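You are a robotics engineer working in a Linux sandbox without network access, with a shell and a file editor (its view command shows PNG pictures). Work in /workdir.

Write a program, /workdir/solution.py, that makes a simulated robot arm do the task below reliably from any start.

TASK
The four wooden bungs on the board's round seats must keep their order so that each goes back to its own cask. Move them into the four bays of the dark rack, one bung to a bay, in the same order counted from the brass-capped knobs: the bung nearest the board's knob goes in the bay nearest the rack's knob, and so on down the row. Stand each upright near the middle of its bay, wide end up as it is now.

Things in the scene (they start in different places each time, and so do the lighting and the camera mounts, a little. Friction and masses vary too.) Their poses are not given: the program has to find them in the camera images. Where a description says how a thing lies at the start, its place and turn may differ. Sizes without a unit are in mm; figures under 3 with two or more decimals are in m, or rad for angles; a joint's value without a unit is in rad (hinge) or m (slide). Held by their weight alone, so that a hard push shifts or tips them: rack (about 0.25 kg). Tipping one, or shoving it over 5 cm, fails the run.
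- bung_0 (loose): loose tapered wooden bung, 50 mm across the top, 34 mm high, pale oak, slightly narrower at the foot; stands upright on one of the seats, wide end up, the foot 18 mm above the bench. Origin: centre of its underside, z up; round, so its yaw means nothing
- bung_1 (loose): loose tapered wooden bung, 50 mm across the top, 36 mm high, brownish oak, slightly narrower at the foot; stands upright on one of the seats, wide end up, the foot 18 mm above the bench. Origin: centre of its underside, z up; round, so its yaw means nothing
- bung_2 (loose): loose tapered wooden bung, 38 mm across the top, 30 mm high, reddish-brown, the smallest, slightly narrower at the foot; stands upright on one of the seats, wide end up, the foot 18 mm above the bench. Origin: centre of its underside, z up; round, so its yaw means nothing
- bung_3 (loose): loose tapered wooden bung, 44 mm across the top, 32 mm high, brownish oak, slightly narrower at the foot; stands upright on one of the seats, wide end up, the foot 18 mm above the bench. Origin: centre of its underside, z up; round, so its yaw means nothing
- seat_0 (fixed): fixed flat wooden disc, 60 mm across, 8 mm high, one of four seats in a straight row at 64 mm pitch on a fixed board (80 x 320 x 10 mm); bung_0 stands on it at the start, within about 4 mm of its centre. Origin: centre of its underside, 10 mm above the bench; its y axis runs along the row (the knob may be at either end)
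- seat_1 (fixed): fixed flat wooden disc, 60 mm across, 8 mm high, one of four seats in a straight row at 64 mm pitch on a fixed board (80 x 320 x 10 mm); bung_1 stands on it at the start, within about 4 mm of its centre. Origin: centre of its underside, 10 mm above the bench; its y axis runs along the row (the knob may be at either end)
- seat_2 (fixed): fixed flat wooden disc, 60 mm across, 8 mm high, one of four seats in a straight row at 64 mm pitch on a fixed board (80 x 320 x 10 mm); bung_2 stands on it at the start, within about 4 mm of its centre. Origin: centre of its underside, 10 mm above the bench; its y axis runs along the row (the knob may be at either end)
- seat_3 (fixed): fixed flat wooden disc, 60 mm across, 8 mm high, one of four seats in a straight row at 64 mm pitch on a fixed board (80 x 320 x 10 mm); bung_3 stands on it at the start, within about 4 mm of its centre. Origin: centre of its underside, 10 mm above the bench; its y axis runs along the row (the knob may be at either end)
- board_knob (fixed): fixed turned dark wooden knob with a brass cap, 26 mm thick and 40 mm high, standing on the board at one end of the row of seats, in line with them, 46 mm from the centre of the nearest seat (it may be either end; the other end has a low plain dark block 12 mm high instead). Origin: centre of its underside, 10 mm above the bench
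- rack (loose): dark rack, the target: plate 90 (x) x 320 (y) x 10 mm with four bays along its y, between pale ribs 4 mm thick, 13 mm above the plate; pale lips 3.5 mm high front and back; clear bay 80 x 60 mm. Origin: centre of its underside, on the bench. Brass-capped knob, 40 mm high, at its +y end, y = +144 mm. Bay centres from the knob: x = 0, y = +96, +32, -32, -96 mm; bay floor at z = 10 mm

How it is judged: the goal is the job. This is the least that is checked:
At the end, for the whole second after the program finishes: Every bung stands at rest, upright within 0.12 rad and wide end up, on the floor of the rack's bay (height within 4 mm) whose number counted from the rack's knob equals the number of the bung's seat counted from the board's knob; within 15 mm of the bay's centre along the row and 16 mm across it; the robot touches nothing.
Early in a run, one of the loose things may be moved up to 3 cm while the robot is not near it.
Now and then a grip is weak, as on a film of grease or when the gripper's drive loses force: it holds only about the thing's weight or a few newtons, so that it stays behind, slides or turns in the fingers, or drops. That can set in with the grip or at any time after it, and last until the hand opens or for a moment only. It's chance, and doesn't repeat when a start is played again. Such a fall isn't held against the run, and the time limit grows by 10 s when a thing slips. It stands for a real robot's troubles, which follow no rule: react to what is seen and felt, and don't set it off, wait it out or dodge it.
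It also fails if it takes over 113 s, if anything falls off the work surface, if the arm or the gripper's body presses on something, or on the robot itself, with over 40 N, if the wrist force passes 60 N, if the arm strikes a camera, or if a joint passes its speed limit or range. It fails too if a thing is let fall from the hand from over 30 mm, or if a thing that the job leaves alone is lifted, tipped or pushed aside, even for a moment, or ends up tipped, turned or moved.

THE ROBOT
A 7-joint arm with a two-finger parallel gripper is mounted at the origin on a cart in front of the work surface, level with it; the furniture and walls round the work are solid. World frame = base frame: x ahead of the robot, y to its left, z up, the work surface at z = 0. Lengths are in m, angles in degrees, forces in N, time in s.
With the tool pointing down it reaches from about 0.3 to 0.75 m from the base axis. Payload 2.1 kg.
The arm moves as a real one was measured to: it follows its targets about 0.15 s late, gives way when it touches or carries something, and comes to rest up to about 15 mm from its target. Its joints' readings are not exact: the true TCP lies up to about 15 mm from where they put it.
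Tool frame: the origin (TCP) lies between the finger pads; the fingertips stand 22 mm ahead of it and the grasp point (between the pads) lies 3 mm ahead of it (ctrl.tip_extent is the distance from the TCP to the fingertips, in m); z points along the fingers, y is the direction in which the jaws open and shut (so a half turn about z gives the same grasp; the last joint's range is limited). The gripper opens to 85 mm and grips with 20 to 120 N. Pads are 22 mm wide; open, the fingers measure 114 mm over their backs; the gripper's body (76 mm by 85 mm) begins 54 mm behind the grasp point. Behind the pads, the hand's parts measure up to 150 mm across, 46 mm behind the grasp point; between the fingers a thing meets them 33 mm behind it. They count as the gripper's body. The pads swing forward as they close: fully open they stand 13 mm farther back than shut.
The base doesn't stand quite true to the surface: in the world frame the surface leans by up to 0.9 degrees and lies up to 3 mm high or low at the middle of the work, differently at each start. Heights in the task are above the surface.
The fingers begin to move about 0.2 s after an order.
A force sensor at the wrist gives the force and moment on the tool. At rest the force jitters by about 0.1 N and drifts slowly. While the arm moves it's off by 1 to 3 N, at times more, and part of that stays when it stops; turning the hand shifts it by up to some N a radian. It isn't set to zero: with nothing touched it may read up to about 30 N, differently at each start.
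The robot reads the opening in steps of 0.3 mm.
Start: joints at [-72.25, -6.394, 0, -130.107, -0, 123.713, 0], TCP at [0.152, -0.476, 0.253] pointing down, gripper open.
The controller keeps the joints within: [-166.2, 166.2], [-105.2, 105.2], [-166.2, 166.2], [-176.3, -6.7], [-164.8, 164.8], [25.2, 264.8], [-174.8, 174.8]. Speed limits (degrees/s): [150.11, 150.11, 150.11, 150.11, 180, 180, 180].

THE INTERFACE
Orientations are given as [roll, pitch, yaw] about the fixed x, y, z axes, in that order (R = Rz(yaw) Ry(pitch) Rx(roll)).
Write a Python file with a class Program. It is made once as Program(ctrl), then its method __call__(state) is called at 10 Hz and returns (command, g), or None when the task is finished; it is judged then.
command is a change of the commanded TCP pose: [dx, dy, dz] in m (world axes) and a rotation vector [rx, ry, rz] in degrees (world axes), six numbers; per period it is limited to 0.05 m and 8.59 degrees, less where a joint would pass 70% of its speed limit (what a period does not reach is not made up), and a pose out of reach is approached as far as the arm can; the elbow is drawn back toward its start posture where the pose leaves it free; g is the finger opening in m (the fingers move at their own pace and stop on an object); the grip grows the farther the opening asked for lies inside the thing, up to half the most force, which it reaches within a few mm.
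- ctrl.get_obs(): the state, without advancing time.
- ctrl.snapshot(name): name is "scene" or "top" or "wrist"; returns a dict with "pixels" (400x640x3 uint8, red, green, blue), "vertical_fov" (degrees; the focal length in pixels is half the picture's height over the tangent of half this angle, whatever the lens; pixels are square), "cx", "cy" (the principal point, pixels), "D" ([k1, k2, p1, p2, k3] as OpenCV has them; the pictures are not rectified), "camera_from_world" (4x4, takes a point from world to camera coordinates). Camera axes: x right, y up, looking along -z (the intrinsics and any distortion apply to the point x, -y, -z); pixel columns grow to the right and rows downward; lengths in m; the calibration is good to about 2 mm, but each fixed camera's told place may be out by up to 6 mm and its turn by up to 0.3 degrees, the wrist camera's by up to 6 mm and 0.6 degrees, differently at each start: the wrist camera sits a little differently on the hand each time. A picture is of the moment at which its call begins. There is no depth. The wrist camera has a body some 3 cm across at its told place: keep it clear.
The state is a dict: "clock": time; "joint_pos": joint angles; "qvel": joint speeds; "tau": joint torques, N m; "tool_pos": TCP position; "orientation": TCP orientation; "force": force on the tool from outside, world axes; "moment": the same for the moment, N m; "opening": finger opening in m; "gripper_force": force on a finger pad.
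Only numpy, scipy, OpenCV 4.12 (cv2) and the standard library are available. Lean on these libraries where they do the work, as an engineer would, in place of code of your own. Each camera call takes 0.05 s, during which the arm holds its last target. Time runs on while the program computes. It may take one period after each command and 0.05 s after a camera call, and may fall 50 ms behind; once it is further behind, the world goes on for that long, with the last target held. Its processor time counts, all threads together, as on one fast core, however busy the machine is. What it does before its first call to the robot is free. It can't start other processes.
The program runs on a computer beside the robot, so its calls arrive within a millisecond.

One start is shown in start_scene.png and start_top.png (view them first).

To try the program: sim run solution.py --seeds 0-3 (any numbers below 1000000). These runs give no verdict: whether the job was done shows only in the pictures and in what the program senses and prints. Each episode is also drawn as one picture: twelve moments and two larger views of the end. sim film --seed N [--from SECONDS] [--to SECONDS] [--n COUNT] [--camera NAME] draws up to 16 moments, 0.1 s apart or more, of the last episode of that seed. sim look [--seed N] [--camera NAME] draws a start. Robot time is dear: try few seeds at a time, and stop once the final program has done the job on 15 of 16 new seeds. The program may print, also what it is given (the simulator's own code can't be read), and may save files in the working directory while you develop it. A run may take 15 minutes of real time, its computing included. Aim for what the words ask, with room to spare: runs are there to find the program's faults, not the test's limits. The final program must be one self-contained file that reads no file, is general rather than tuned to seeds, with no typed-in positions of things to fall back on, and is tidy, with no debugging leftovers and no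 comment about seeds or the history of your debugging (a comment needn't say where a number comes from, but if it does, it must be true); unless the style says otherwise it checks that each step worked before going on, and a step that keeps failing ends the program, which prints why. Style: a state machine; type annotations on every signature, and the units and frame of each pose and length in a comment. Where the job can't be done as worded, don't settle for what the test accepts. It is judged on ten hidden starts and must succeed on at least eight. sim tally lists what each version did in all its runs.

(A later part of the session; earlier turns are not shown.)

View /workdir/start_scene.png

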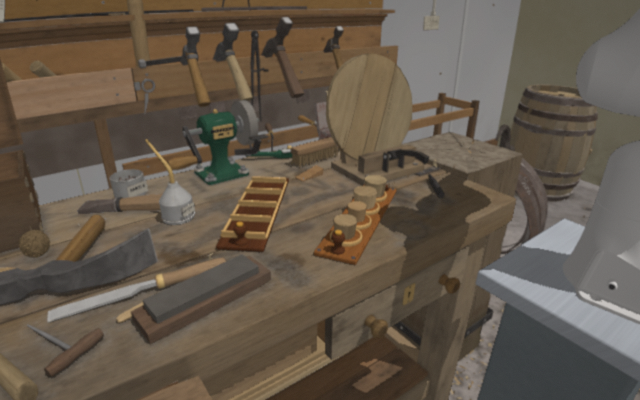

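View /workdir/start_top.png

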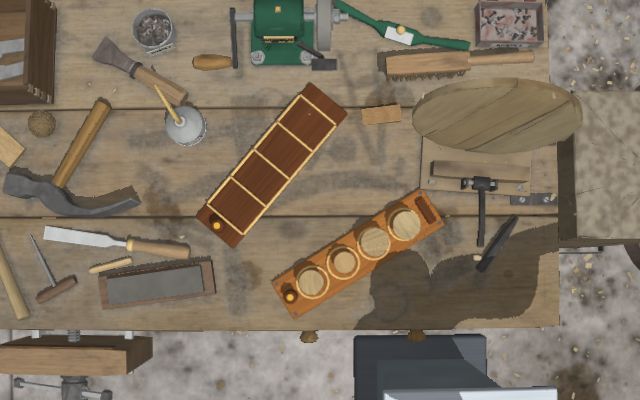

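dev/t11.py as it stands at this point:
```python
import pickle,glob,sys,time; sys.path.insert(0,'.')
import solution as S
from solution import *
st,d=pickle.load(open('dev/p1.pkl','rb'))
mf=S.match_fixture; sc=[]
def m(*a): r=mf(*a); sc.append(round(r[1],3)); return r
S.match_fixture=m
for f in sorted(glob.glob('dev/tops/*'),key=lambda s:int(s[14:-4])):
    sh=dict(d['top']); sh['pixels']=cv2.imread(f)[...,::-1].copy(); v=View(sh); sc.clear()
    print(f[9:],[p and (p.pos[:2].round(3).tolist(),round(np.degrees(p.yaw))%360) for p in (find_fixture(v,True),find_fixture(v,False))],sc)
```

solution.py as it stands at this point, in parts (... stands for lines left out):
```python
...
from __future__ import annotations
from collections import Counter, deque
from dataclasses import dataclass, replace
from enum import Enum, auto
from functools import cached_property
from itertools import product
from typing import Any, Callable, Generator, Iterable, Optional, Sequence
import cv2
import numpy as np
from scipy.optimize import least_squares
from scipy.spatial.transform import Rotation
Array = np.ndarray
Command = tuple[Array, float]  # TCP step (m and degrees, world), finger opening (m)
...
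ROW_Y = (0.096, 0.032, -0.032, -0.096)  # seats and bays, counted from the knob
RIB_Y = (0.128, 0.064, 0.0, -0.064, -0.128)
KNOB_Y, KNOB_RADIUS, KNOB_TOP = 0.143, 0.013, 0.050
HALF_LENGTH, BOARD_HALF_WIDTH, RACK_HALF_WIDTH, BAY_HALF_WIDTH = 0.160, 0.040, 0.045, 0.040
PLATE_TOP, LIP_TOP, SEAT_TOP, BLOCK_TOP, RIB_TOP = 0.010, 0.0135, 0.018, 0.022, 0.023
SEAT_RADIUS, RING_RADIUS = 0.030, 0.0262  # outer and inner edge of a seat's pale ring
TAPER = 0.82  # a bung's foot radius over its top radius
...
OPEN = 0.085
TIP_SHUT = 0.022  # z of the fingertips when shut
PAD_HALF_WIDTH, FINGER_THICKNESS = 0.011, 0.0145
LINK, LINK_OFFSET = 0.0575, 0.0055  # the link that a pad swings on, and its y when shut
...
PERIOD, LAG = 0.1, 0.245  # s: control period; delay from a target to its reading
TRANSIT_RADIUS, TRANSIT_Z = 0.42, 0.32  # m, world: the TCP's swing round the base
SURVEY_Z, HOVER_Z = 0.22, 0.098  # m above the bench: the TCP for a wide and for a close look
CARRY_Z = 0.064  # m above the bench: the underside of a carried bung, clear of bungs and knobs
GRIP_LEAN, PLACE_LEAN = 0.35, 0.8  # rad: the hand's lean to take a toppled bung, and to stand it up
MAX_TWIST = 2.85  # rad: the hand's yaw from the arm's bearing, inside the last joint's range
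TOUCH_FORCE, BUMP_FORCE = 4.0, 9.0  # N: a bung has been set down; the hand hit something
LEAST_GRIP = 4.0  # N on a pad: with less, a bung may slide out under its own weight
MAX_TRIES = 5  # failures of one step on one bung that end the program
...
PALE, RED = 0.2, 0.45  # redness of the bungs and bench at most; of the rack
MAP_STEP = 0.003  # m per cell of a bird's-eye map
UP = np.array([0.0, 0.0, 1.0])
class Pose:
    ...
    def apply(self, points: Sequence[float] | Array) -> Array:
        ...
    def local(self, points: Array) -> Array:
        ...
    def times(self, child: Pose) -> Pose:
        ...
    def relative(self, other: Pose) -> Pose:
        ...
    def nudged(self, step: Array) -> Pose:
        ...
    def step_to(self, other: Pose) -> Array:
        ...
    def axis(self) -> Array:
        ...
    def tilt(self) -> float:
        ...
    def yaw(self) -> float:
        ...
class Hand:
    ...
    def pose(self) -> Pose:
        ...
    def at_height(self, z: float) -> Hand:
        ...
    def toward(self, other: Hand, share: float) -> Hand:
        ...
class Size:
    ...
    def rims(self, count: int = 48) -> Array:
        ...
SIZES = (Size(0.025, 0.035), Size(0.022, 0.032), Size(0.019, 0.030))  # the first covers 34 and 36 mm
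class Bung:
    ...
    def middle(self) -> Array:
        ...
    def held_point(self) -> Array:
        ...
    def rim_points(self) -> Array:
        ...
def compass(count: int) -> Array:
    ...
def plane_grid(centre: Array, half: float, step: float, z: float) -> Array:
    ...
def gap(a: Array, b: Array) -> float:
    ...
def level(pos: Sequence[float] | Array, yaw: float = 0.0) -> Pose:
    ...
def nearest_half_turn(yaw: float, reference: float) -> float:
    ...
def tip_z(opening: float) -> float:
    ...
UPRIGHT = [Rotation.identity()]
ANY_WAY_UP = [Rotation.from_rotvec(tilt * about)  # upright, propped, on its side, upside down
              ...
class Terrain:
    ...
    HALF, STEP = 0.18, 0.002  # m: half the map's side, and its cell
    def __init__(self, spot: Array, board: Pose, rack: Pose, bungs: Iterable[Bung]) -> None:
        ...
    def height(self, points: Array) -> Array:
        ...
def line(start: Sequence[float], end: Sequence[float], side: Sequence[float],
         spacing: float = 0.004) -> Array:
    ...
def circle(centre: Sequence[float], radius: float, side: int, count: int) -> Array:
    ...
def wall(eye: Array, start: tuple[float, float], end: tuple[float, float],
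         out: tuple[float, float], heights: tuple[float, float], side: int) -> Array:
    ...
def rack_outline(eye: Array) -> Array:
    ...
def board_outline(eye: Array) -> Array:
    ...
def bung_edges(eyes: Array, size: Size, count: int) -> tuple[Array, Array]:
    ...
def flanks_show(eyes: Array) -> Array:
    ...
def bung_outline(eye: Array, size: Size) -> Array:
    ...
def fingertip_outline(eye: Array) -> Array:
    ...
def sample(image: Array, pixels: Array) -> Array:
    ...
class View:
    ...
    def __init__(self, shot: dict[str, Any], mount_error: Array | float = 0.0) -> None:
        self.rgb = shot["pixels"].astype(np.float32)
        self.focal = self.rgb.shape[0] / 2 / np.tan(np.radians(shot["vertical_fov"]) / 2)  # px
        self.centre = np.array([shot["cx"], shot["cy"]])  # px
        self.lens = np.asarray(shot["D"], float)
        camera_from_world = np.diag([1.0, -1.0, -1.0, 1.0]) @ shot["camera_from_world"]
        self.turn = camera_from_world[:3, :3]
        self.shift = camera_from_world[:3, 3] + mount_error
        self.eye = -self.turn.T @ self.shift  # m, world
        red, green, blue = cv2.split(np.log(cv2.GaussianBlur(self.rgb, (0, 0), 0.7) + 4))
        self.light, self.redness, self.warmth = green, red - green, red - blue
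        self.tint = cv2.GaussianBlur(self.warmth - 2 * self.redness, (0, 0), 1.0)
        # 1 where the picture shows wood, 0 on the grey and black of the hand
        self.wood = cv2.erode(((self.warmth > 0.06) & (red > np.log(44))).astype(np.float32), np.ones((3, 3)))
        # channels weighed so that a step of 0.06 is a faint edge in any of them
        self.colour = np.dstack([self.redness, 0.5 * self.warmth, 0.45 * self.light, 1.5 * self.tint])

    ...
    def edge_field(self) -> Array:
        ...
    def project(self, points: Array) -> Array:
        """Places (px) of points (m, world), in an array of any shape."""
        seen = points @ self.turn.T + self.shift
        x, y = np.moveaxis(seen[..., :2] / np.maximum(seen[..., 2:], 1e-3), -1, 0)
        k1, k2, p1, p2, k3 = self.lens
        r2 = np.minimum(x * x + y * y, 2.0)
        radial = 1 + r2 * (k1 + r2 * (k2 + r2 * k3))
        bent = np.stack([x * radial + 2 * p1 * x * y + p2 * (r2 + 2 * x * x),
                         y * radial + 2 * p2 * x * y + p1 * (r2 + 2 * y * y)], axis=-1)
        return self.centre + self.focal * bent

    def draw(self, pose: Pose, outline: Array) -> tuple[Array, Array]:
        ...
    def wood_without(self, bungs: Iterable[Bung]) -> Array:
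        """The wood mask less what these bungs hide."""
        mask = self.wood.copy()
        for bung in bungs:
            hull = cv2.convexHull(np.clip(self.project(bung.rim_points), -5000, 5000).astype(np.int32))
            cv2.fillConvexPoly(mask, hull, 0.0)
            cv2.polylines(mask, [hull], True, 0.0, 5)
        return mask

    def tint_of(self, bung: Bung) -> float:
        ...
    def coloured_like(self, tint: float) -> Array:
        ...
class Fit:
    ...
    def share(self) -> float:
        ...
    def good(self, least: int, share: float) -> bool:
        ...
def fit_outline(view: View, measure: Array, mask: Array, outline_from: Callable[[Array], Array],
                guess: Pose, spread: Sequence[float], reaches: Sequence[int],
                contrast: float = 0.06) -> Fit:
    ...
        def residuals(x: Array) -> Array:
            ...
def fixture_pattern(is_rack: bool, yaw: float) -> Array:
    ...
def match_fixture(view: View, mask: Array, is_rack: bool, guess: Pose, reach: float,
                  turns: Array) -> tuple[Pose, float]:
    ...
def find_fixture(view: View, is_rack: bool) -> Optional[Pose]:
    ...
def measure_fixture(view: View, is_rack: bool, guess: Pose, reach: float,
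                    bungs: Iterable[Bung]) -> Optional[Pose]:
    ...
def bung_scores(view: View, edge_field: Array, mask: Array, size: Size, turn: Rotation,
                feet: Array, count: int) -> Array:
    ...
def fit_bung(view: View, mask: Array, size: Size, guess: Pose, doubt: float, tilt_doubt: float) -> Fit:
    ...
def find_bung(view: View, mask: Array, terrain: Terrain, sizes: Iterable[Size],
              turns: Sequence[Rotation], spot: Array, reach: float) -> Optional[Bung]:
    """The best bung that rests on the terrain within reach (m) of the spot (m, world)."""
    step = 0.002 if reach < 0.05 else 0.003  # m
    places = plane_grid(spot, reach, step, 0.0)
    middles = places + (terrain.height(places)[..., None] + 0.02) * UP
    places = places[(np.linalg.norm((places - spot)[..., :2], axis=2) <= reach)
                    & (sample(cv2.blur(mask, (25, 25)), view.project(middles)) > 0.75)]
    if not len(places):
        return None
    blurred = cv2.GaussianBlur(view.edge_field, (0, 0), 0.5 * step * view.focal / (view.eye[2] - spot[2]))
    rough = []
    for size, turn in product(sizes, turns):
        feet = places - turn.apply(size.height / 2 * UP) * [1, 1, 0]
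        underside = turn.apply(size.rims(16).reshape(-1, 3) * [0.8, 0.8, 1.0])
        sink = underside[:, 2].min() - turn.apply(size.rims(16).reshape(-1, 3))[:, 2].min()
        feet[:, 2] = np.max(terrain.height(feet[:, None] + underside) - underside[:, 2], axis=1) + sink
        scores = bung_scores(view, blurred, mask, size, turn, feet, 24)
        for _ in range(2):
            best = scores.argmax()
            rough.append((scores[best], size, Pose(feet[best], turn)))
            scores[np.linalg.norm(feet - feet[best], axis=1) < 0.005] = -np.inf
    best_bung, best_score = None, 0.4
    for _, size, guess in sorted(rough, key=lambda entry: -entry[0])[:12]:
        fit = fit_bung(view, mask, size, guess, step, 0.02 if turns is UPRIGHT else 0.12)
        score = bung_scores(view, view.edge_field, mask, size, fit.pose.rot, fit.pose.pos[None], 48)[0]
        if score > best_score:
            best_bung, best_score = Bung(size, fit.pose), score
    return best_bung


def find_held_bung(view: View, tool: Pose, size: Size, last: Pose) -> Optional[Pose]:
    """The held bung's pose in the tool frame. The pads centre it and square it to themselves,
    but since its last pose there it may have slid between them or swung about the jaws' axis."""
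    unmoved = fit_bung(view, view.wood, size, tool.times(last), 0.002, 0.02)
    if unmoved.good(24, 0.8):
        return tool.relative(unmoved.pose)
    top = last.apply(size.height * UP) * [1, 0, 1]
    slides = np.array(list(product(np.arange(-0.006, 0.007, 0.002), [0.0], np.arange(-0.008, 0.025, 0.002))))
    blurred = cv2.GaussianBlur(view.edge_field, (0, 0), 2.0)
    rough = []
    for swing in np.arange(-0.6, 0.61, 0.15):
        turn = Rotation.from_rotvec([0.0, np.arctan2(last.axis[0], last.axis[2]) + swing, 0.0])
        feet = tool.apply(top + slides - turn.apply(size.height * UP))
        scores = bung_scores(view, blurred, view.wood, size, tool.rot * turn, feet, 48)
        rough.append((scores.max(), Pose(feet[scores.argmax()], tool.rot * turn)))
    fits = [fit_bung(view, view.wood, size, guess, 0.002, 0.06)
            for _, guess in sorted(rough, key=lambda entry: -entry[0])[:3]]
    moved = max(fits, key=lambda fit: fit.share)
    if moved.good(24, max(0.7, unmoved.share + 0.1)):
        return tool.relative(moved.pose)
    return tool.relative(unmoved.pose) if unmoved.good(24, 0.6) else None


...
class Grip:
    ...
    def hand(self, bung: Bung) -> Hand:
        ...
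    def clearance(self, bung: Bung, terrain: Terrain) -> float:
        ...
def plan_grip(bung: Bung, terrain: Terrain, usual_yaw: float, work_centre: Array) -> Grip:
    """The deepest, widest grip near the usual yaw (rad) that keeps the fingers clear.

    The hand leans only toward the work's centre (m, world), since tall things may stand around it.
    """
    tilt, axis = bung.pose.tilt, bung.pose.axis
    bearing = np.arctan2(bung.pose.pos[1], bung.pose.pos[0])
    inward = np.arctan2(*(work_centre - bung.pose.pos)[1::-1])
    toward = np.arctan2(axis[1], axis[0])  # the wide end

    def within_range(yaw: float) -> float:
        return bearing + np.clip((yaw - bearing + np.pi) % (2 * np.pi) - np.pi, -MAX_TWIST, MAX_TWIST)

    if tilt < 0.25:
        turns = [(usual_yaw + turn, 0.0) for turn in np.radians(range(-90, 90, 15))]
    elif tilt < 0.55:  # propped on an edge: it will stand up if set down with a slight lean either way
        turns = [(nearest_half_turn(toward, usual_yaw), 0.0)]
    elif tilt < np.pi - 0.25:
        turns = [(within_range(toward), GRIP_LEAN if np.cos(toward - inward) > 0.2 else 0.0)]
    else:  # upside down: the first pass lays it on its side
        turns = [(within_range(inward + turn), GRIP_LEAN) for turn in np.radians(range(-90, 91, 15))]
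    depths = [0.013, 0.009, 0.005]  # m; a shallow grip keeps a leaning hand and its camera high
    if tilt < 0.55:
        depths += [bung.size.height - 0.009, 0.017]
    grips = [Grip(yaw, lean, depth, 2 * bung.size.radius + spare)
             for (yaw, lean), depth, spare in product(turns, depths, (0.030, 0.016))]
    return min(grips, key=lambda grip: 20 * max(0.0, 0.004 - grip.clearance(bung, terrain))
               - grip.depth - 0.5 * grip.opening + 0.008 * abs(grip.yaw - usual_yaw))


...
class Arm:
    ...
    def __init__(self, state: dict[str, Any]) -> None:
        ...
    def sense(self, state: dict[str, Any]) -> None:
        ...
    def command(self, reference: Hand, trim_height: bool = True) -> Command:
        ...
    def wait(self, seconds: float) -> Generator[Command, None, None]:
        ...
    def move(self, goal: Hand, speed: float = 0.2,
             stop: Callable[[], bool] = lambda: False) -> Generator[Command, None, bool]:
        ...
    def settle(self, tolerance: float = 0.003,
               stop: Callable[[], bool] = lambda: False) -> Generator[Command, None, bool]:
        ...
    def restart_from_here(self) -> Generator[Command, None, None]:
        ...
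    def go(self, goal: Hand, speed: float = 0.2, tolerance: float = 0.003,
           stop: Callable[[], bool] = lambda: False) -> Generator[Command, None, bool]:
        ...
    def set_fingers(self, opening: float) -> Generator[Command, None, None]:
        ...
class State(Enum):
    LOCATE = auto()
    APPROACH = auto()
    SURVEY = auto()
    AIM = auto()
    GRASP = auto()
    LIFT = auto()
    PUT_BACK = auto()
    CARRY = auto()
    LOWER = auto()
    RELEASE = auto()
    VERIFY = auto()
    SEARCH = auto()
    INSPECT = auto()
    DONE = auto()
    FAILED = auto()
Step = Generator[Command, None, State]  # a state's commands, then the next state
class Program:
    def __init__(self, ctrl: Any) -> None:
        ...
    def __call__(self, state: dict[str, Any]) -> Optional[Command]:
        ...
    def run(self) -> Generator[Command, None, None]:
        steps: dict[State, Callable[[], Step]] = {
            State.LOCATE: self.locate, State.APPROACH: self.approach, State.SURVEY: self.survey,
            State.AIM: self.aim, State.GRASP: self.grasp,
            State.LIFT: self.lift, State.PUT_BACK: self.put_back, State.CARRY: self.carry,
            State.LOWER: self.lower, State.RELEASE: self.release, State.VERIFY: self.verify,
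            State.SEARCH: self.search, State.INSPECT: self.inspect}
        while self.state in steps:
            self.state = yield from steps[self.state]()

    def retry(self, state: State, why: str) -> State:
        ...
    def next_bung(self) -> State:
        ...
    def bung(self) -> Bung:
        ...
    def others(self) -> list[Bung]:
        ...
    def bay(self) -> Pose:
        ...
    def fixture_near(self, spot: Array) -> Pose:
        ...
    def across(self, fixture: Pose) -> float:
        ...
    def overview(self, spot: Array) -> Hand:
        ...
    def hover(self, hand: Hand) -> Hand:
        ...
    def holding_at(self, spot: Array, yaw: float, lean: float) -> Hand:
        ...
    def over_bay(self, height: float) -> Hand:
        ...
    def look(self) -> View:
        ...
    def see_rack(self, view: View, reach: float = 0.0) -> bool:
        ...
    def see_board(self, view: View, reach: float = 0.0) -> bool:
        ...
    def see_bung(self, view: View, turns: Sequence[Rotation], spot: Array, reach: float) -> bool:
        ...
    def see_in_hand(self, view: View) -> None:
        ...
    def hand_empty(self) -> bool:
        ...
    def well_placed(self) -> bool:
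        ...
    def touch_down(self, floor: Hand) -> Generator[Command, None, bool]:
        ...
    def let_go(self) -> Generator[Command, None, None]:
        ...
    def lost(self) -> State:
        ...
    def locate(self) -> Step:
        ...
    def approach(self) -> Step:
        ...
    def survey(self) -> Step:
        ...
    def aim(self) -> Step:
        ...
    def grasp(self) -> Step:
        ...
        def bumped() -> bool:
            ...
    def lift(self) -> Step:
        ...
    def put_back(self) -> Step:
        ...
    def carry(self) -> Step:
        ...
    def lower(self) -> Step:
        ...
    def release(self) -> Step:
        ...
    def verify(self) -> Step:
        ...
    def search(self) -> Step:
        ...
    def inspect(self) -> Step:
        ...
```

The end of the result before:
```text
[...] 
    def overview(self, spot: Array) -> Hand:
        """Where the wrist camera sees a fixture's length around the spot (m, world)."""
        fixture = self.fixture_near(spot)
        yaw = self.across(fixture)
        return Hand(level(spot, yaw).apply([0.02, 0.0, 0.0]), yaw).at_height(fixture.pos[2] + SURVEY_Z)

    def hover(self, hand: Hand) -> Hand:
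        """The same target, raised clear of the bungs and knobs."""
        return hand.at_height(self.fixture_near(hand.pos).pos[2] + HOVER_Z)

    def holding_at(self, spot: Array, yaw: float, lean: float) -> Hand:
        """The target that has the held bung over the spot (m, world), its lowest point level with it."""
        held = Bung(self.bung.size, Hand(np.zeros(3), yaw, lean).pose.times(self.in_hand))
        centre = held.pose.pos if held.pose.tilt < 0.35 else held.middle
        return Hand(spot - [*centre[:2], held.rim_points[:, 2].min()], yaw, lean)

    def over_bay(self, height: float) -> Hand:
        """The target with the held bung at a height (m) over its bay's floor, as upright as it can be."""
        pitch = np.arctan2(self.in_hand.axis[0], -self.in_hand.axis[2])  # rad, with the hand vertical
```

```bash
cd /workdir; python3 - <<'E'
s=open('solution.py').read()
def rep(a,b,n=1):
    global s
    assert s.count(a)==n,(a,s.count(a)); s=s.replace(a,b)
def between(a,b,new):
    global s
    i=s.index(a); j=s.index(b,i); s=s[:i]+new+s[j:]
rep('''        self.centre = np.array([shot["cx"], shot["cy"]])  # px
''','''        self.intrinsics = np.array([[self.focal, 0, shot["cx"]], [0, self.focal, shot["cy"]], [0, 0, 1]])
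''')
between("        seen = points @ self.turn.T","    def draw",'''        seen = points.reshape(-1, 3) @ self.turn.T + self.shift
        # the lens model would fold points from far outside the picture back into it
        rays = np.clip(seen / np.maximum(seen[:, 2:], 1e-3), [-1.3, -1.3, 1.0], [1.3, 1.3, 1.0])
        pixels, _ = cv2.projectPoints(rays, np.zeros(3), np.zeros(3), self.intrinsics, self.lens)
        return pixels.reshape(*points.shape[:-1], 2)

''')
rep("        self.wood = cv2.erode(((self.warmth > 0.06) & (red > np.log(44))).astype(np.float32), np.ones((3, 3)))\n",
"""        wood = (self.warmth > 0.06) & (red > np.log(np.where(self.redness > 0.3, 26, 44)))
        self.wood = cv2.erode(wood.astype(np.float32), np.ones((3, 3)))
""")
rep("np.clip(self.project(bung.rim_points), -5000, 5000).astype","self.project(bung.rim_points).astype")
rep("""            State.AIM: self.aim, State.GRASP: self.grasp,
            State.LIFT: self.lift, State.PUT_BACK: self.put_back, State.CARRY: self.carry,
            State.LOWER: self.lower, State.RELEASE: self.release, State.VERIFY: self.verify,
            State.SEARCH: self.search, State.INSPECT: self.inspect}""","""            State.AIM: self.aim, State.GRASP: self.grasp, State.LIFT: self.lift,
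            State.PUT_BACK: self.put_back, State.CARRY: self.carry, State.LOWER: self.lower,
            State.RELEASE: self.release, State.VERIFY: self.verify, State.SEARCH: self.search,
            State.INSPECT: self.inspect}""")
rep("        underside = turn.apply(size.rims(16)","        # m, world axes; drawn in so that a bung just beside a rib isn't put on top of it\n        underside = turn.apply(size.rims(16)")
rep("    top = last.apply(size.height * UP) * [1, 0, 1]\n","    top = last.apply(size.height * UP) * [1, 0, 1]  # m, tool frame, as are the slides\n")
rep("    bearing = np.arctan2(bung.pose.pos[1], bung.pose.pos[0])\n","    bearing = np.arctan2(bung.pose.pos[1], bung.pose.pos[0])  # rad, world, as are the next two\n")
open('solution.py','w').write(s)
E
OMP_NUM_THREADS=1 OPENBLAS_NUM_THREADS=1 python3 dev/t8.py 2>&1 | cut -c1-150 | head -48; python3 dev/t11.py | grep -c None
```

```text
dev/drops/r_23891_2a5d.pkl 0.54 (50, 0.94, [0.6, 97.6, 17.7], 0.02) (44, 0.85, [1.1, 30.4, 17.3], 0.02) (50, 0.76, [-1.0, -36.5, 19.8], 0.02) (38, 0.7
    0 0.56 0.76 [552.4 392.3  42.2] 1.53
    1 0.53 0.82 [480.1 230.8  26.4] 0.03
    2 0.54 0.88 [639.  325.4  14.1] 0.03
    3 0.48 0.78 [695.  292.1  29.4] 1.53
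dev/drops/r_23891_86f9.pkl 0.49 (50, 0.89, [2.7, 95.3, 18.0], 0.02) (44, 0.86, [-1.8, 34.2, 17.6], 0.01) (38, 0.93, [1.5, -34.9, 17.1], 0.03) (50, 0.7
    0 0.72 0.62 [400.6 310.9  30.9] 1.44
    1 0.53 0.77 [600.6 326.   20.9] 0.12
    2 0.50 0.57 [494.2 221.4  11.9] 0.02
    3 0.57 0.7 [535.6 374.   19.6] 0.06
dev/drops/r_23891_cc5a.pkl 0.48 (50, 0.9, [-0.7, 99.0, 17.0], 0.0) (38, 0.93, [-0.6, 33.7, 16.8], 0.02) (44, 0.8, [-2.1, -34.8, 17.4], 0.01) (50, 0.88
    0 0.52 0.8 [401.2 320.6  19.5] 1.5
    1 0.43 0.93 [526.7 307.6   9.7] 0.04
    2 0.44 0.69 [469.4 202.5  17. ] 1.29
    3 0.63 0.59 [544.5 141.5  43.6] 2.85
dev/drops/r_23892_eb40.pkl 0.49 (50, 0.9, [2.3, 97.3, 17.1], 0.01) (50, 0.88, [-2.7, 34.1, 17.6], 0.02) (38, 0.76, [-0.5, -34.5, 17.2], 0.02) (44, 0.8
    0 0.57 0.85 [476.8 427.2  19.5] 0.02
    1 0.54 0.66 [498.5 317.5  38.3] 3.08
    2 0.39 0.78 [469.2 206.8  11.9] 0.04
    3 0.48 0.84 [488.7 130.4  18.6] 0.38
dev/drops/r_24549_17c3.pkl 0.50 (50, 0.78, [1.8, 94.1, 18.3], 0.02) (50, 0.7, [-0.6, 32.4, 18.0], 0.01) (44, 0.78, [3.6, -35.6, 18.8], 0.04) (38, 0.89
    0 0.47 0.52 [524.8 161.3  34.6] 1.48
dev/drops/r_24549_52b0.pkl 0.47 (44, 0.81, [-0.4, 96.8, 19.6], 0.04) (50, 0.9, [-2.7, 35.5, 17.9], 0.03) (50, 0.83, [0.4, -30.0, 17.9], 0.01) (38, 0.8
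    2 0.52 0.56 [622.  216.3  27.9] 1.31
dev/drops/r_24549_7554.pkl 0.47 (50, 0.92, [2.1, 99.1, 18.1], 0.01) (50, 0.8, [2.6, 30.5, 18.0], 0.01) (38, 0.93, [0.7, -35.5, 17.1], 0.04) (44, 0.8, 
    2 0.39 0.79 [516.  262.   32.5] 3.07
dev/drops/r_24833_6f5e.pkl 0.48 (50, 0.81, [0.7, 95.8, 19.7], 0.03) (50, 0.84, [-0.6, 33.6, 17.4], 0.03) (38, 0.71, [2.5, -34.9, 17.7], 0.01) (44, 0.8
    1 0.72 0.7 [578.8 227.5  28.3] 1.49
dev/drops/r_24833_7f4b.pkl 0.45 (50, 0.88, [1.4, 94.9, 17.8], 0.02) (50, 0.73, [-2.7, 31.9, 17.7], 0.0) (38, 0.81, [0.1, -31.5, 17.4], 0.03) (44, 0.77
    2 0.40 0.72 [488.4 237.2  20.2] 1.58
dev/drops/r_24833_b7d9.pkl 0.48 (44, 0.8, [-0.4, 96.8, 19.6], 0.04) (50, 0.9, [-2.7, 35.5, 17.9], 0.03) (50, 0.83, [0.4, -30.0, 17.9], 0.01) (38, 0.83
    0 0.46 0.65 [402.7 334.1  14.2] 1.48
dev/drops/r_24833_c7e6.pkl 0.50 (50, 0.78, [1.7, 94.1, 18.3], 0.02) (50, 0.7, [-0.6, 32.4, 18.0], 0.01) (44, 0.78, [3.6, -35.6, 18.8], 0.04) (38, 0.89
    0 0.54 0.75 [444.  265.3   8.1] 0.57
dev/old/r_2236489.pkl 0.47 (44, 0.86, [1.4, 95.7, 17.2], 0.01) (50, 0.9, [0.6, 33.7, 17.1], 0.01) (50, 0.89, [1.2, -29.7, 17.4], 0.03) (38, 0.89, [-1.
dev/old/r_2237642.pkl 0.49 (44, 0.8, [-0.3, 96.3, 19.0], 0.02) (50, 0.82, [1.5, 34.0, 19.9], 0.01) (50, 0.83, [0.5, -31.2, 17.8], 0.01) (38, 0.85, [1.
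dev/old/r_2237643.pkl 0.47 (50, 0.81, [0.6, 95.8, 19.7], 0.03) (50, 0.84, [-0.6, 33.6, 17.4], 0.03) (38, 0.71, [2.4, -34.9, 17.7], 0.01) (44, 0.89, [-
dev/old/r_24373_34f2.pkl 0.47 (50, 0.91, [2.5, 95.5, 18.1], 0.02) (44, 0.84, [-1.4, 34.4, 17.2], 0.02) (38, 0.91, [1.1, -34.8, 17.2], 0.03) (50, 0.72,
    0 0.62 0.68 [550.6 314.   16.5] 0.95
    2 0.46 0.69 [494.5 224.5  13.7] 0.03
dev/old/r_24373_5390.pkl 0.47 (50, 0.9, [2.2, 97.5, 17.1], 0.01) (50, 0.87, [-2.7, 34.1, 17.6], 0.02) (38, 0.76, [-0.5, -34.5, 17.2], 0.02) (44, 0.84,
    0 0.51 0.81 [368.6 290.7  11.2] 0.01
    1 0.53 0.74 [424.4 265.6  13.1] 0.01
    3 0.56 0.89 [622.1 292.   18.6] 0.01
dev/old/r_24373_764b.pkl 0.48 (50, 0.9, [-0.8, 99.0, 17.0], 0.0) (38, 0.93, [-0.6, 33.7, 16.8], 0.02) (44, 0.8, [-2.1, -34.8, 17.4], 0.01) (50, 0.88, 
    0 0.51 0.85 [488.3 357.2   9.1] 0.03
    2 0.66 0.97 [553.6 254.5  13.1] 0.02
dev/old/r_24373_a8e3.pkl 0.49 (50, 0.94, [0.6, 97.6, 17.7], 0.02) (44, 0.85, [1.1, 30.4, 17.3], 0.02) (50, 0.76, [-1.0, -36.5, 19.8], 0.02) (38, 0.73,
0
```

```bash
cd /workdir; sim run solution.py --seeds 1000-1003; sim run solution.py --seeds 1004-1007
```

```text
seed 1000: ran (57.08 s, 2.33 s of it while the program computed)
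  peaks (forces smoothed over 0.04 s; joint_speed as a share of its limit): {'wrist_N': 7.09, 'joint_speed': 0.36}
  printed:
    55.5 s: all four bungs stand in their bays
seed 1001: ran (61.19 s, 2.24 s of it while the program computed)
  peaks (forces smoothed over 0.04 s; joint_speed as a share of its limit): {'wrist_N': 7.47, 'joint_speed': 0.41}
  printed:
    59.6 s: all four bungs stand in their bays
seed 1002: ran (62.83 s, 2.28 s of it while the program computed)
  peaks (forces smoothed over 0.04 s; joint_speed as a share of its limit): {'wrist_N': 6.53, 'joint_speed': 0.4}
  printed:
    61.3 s: all four bungs stand in their bays
seed 1003: ran (63.13 s, 2.67 s of it while the program computed)
  peaks (forces smoothed over 0.04 s; joint_speed as a share of its limit): {'wrist_N': 5.93, 'joint_speed': 0.48}
  printed:
    1.1 s, LOCATE, bung 1: the board, the rack or the fingertips can't be made out
    61.6 s: all four bungs stand in their bays
seed 1000 drawn, picture: /workdir/pics/film_28_1000.png
seed 1001 drawn, picture: /workdir/pics/film_28_1001.png
seed 1002 drawn, picture: /workdir/pics/film_28_1002.png
seed 1003 drawn, picture: /workdir/pics/film_28_1003.png
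4 run
seed 1004: ran (60.57 s, 2.62 s of it while the program computed)
  peaks (forces smoothed over 0.04 s; joint_speed as a share of its limit): {'wrist_N': 8.05, 'joint_speed': 0.41}
  printed:
    59.0 s: all four bungs stand in their bays
seed 1005: ran (60.07 s, 2.32 s of it while the program computed)
  peaks (forces smoothed over 0.04 s; joint_speed as a share of its limit): {'wrist_N': 6.44, 'joint_speed': 0.37}
  printed:
    58.5 s: all four bungs stand in their bays
seed 1006: ran (62.22 s, 2.32 s of it while the program computed)
  peaks (forces smoothed over 0.04 s; joint_speed as a share of its limit): {'wrist_N': 5.8, 'joint_speed': 0.4}
  printed:
    60.6 s: all four bungs stand in their bays
seed 1007: ran (62.05 s, 2.3 s of it while the program computed)
  peaks (forces smoothed over 0.04 s; joint_speed as a share of its limit): {'wrist_N': 6.44, 'joint_speed': 0.45}
  printed:
    60.5 s: all four bungs stand in their bays
seed 1004 drawn, picture: /workdir/pics/film_32_1004.png
seed 1005 drawn, picture: /workdir/pics/film_32_1005.png
seed 1006 drawn, picture: /workdir/pics/film_32_1006.png
seed 1007 drawn, picture: /workdir/pics/film_32_1007.png
4 run
```

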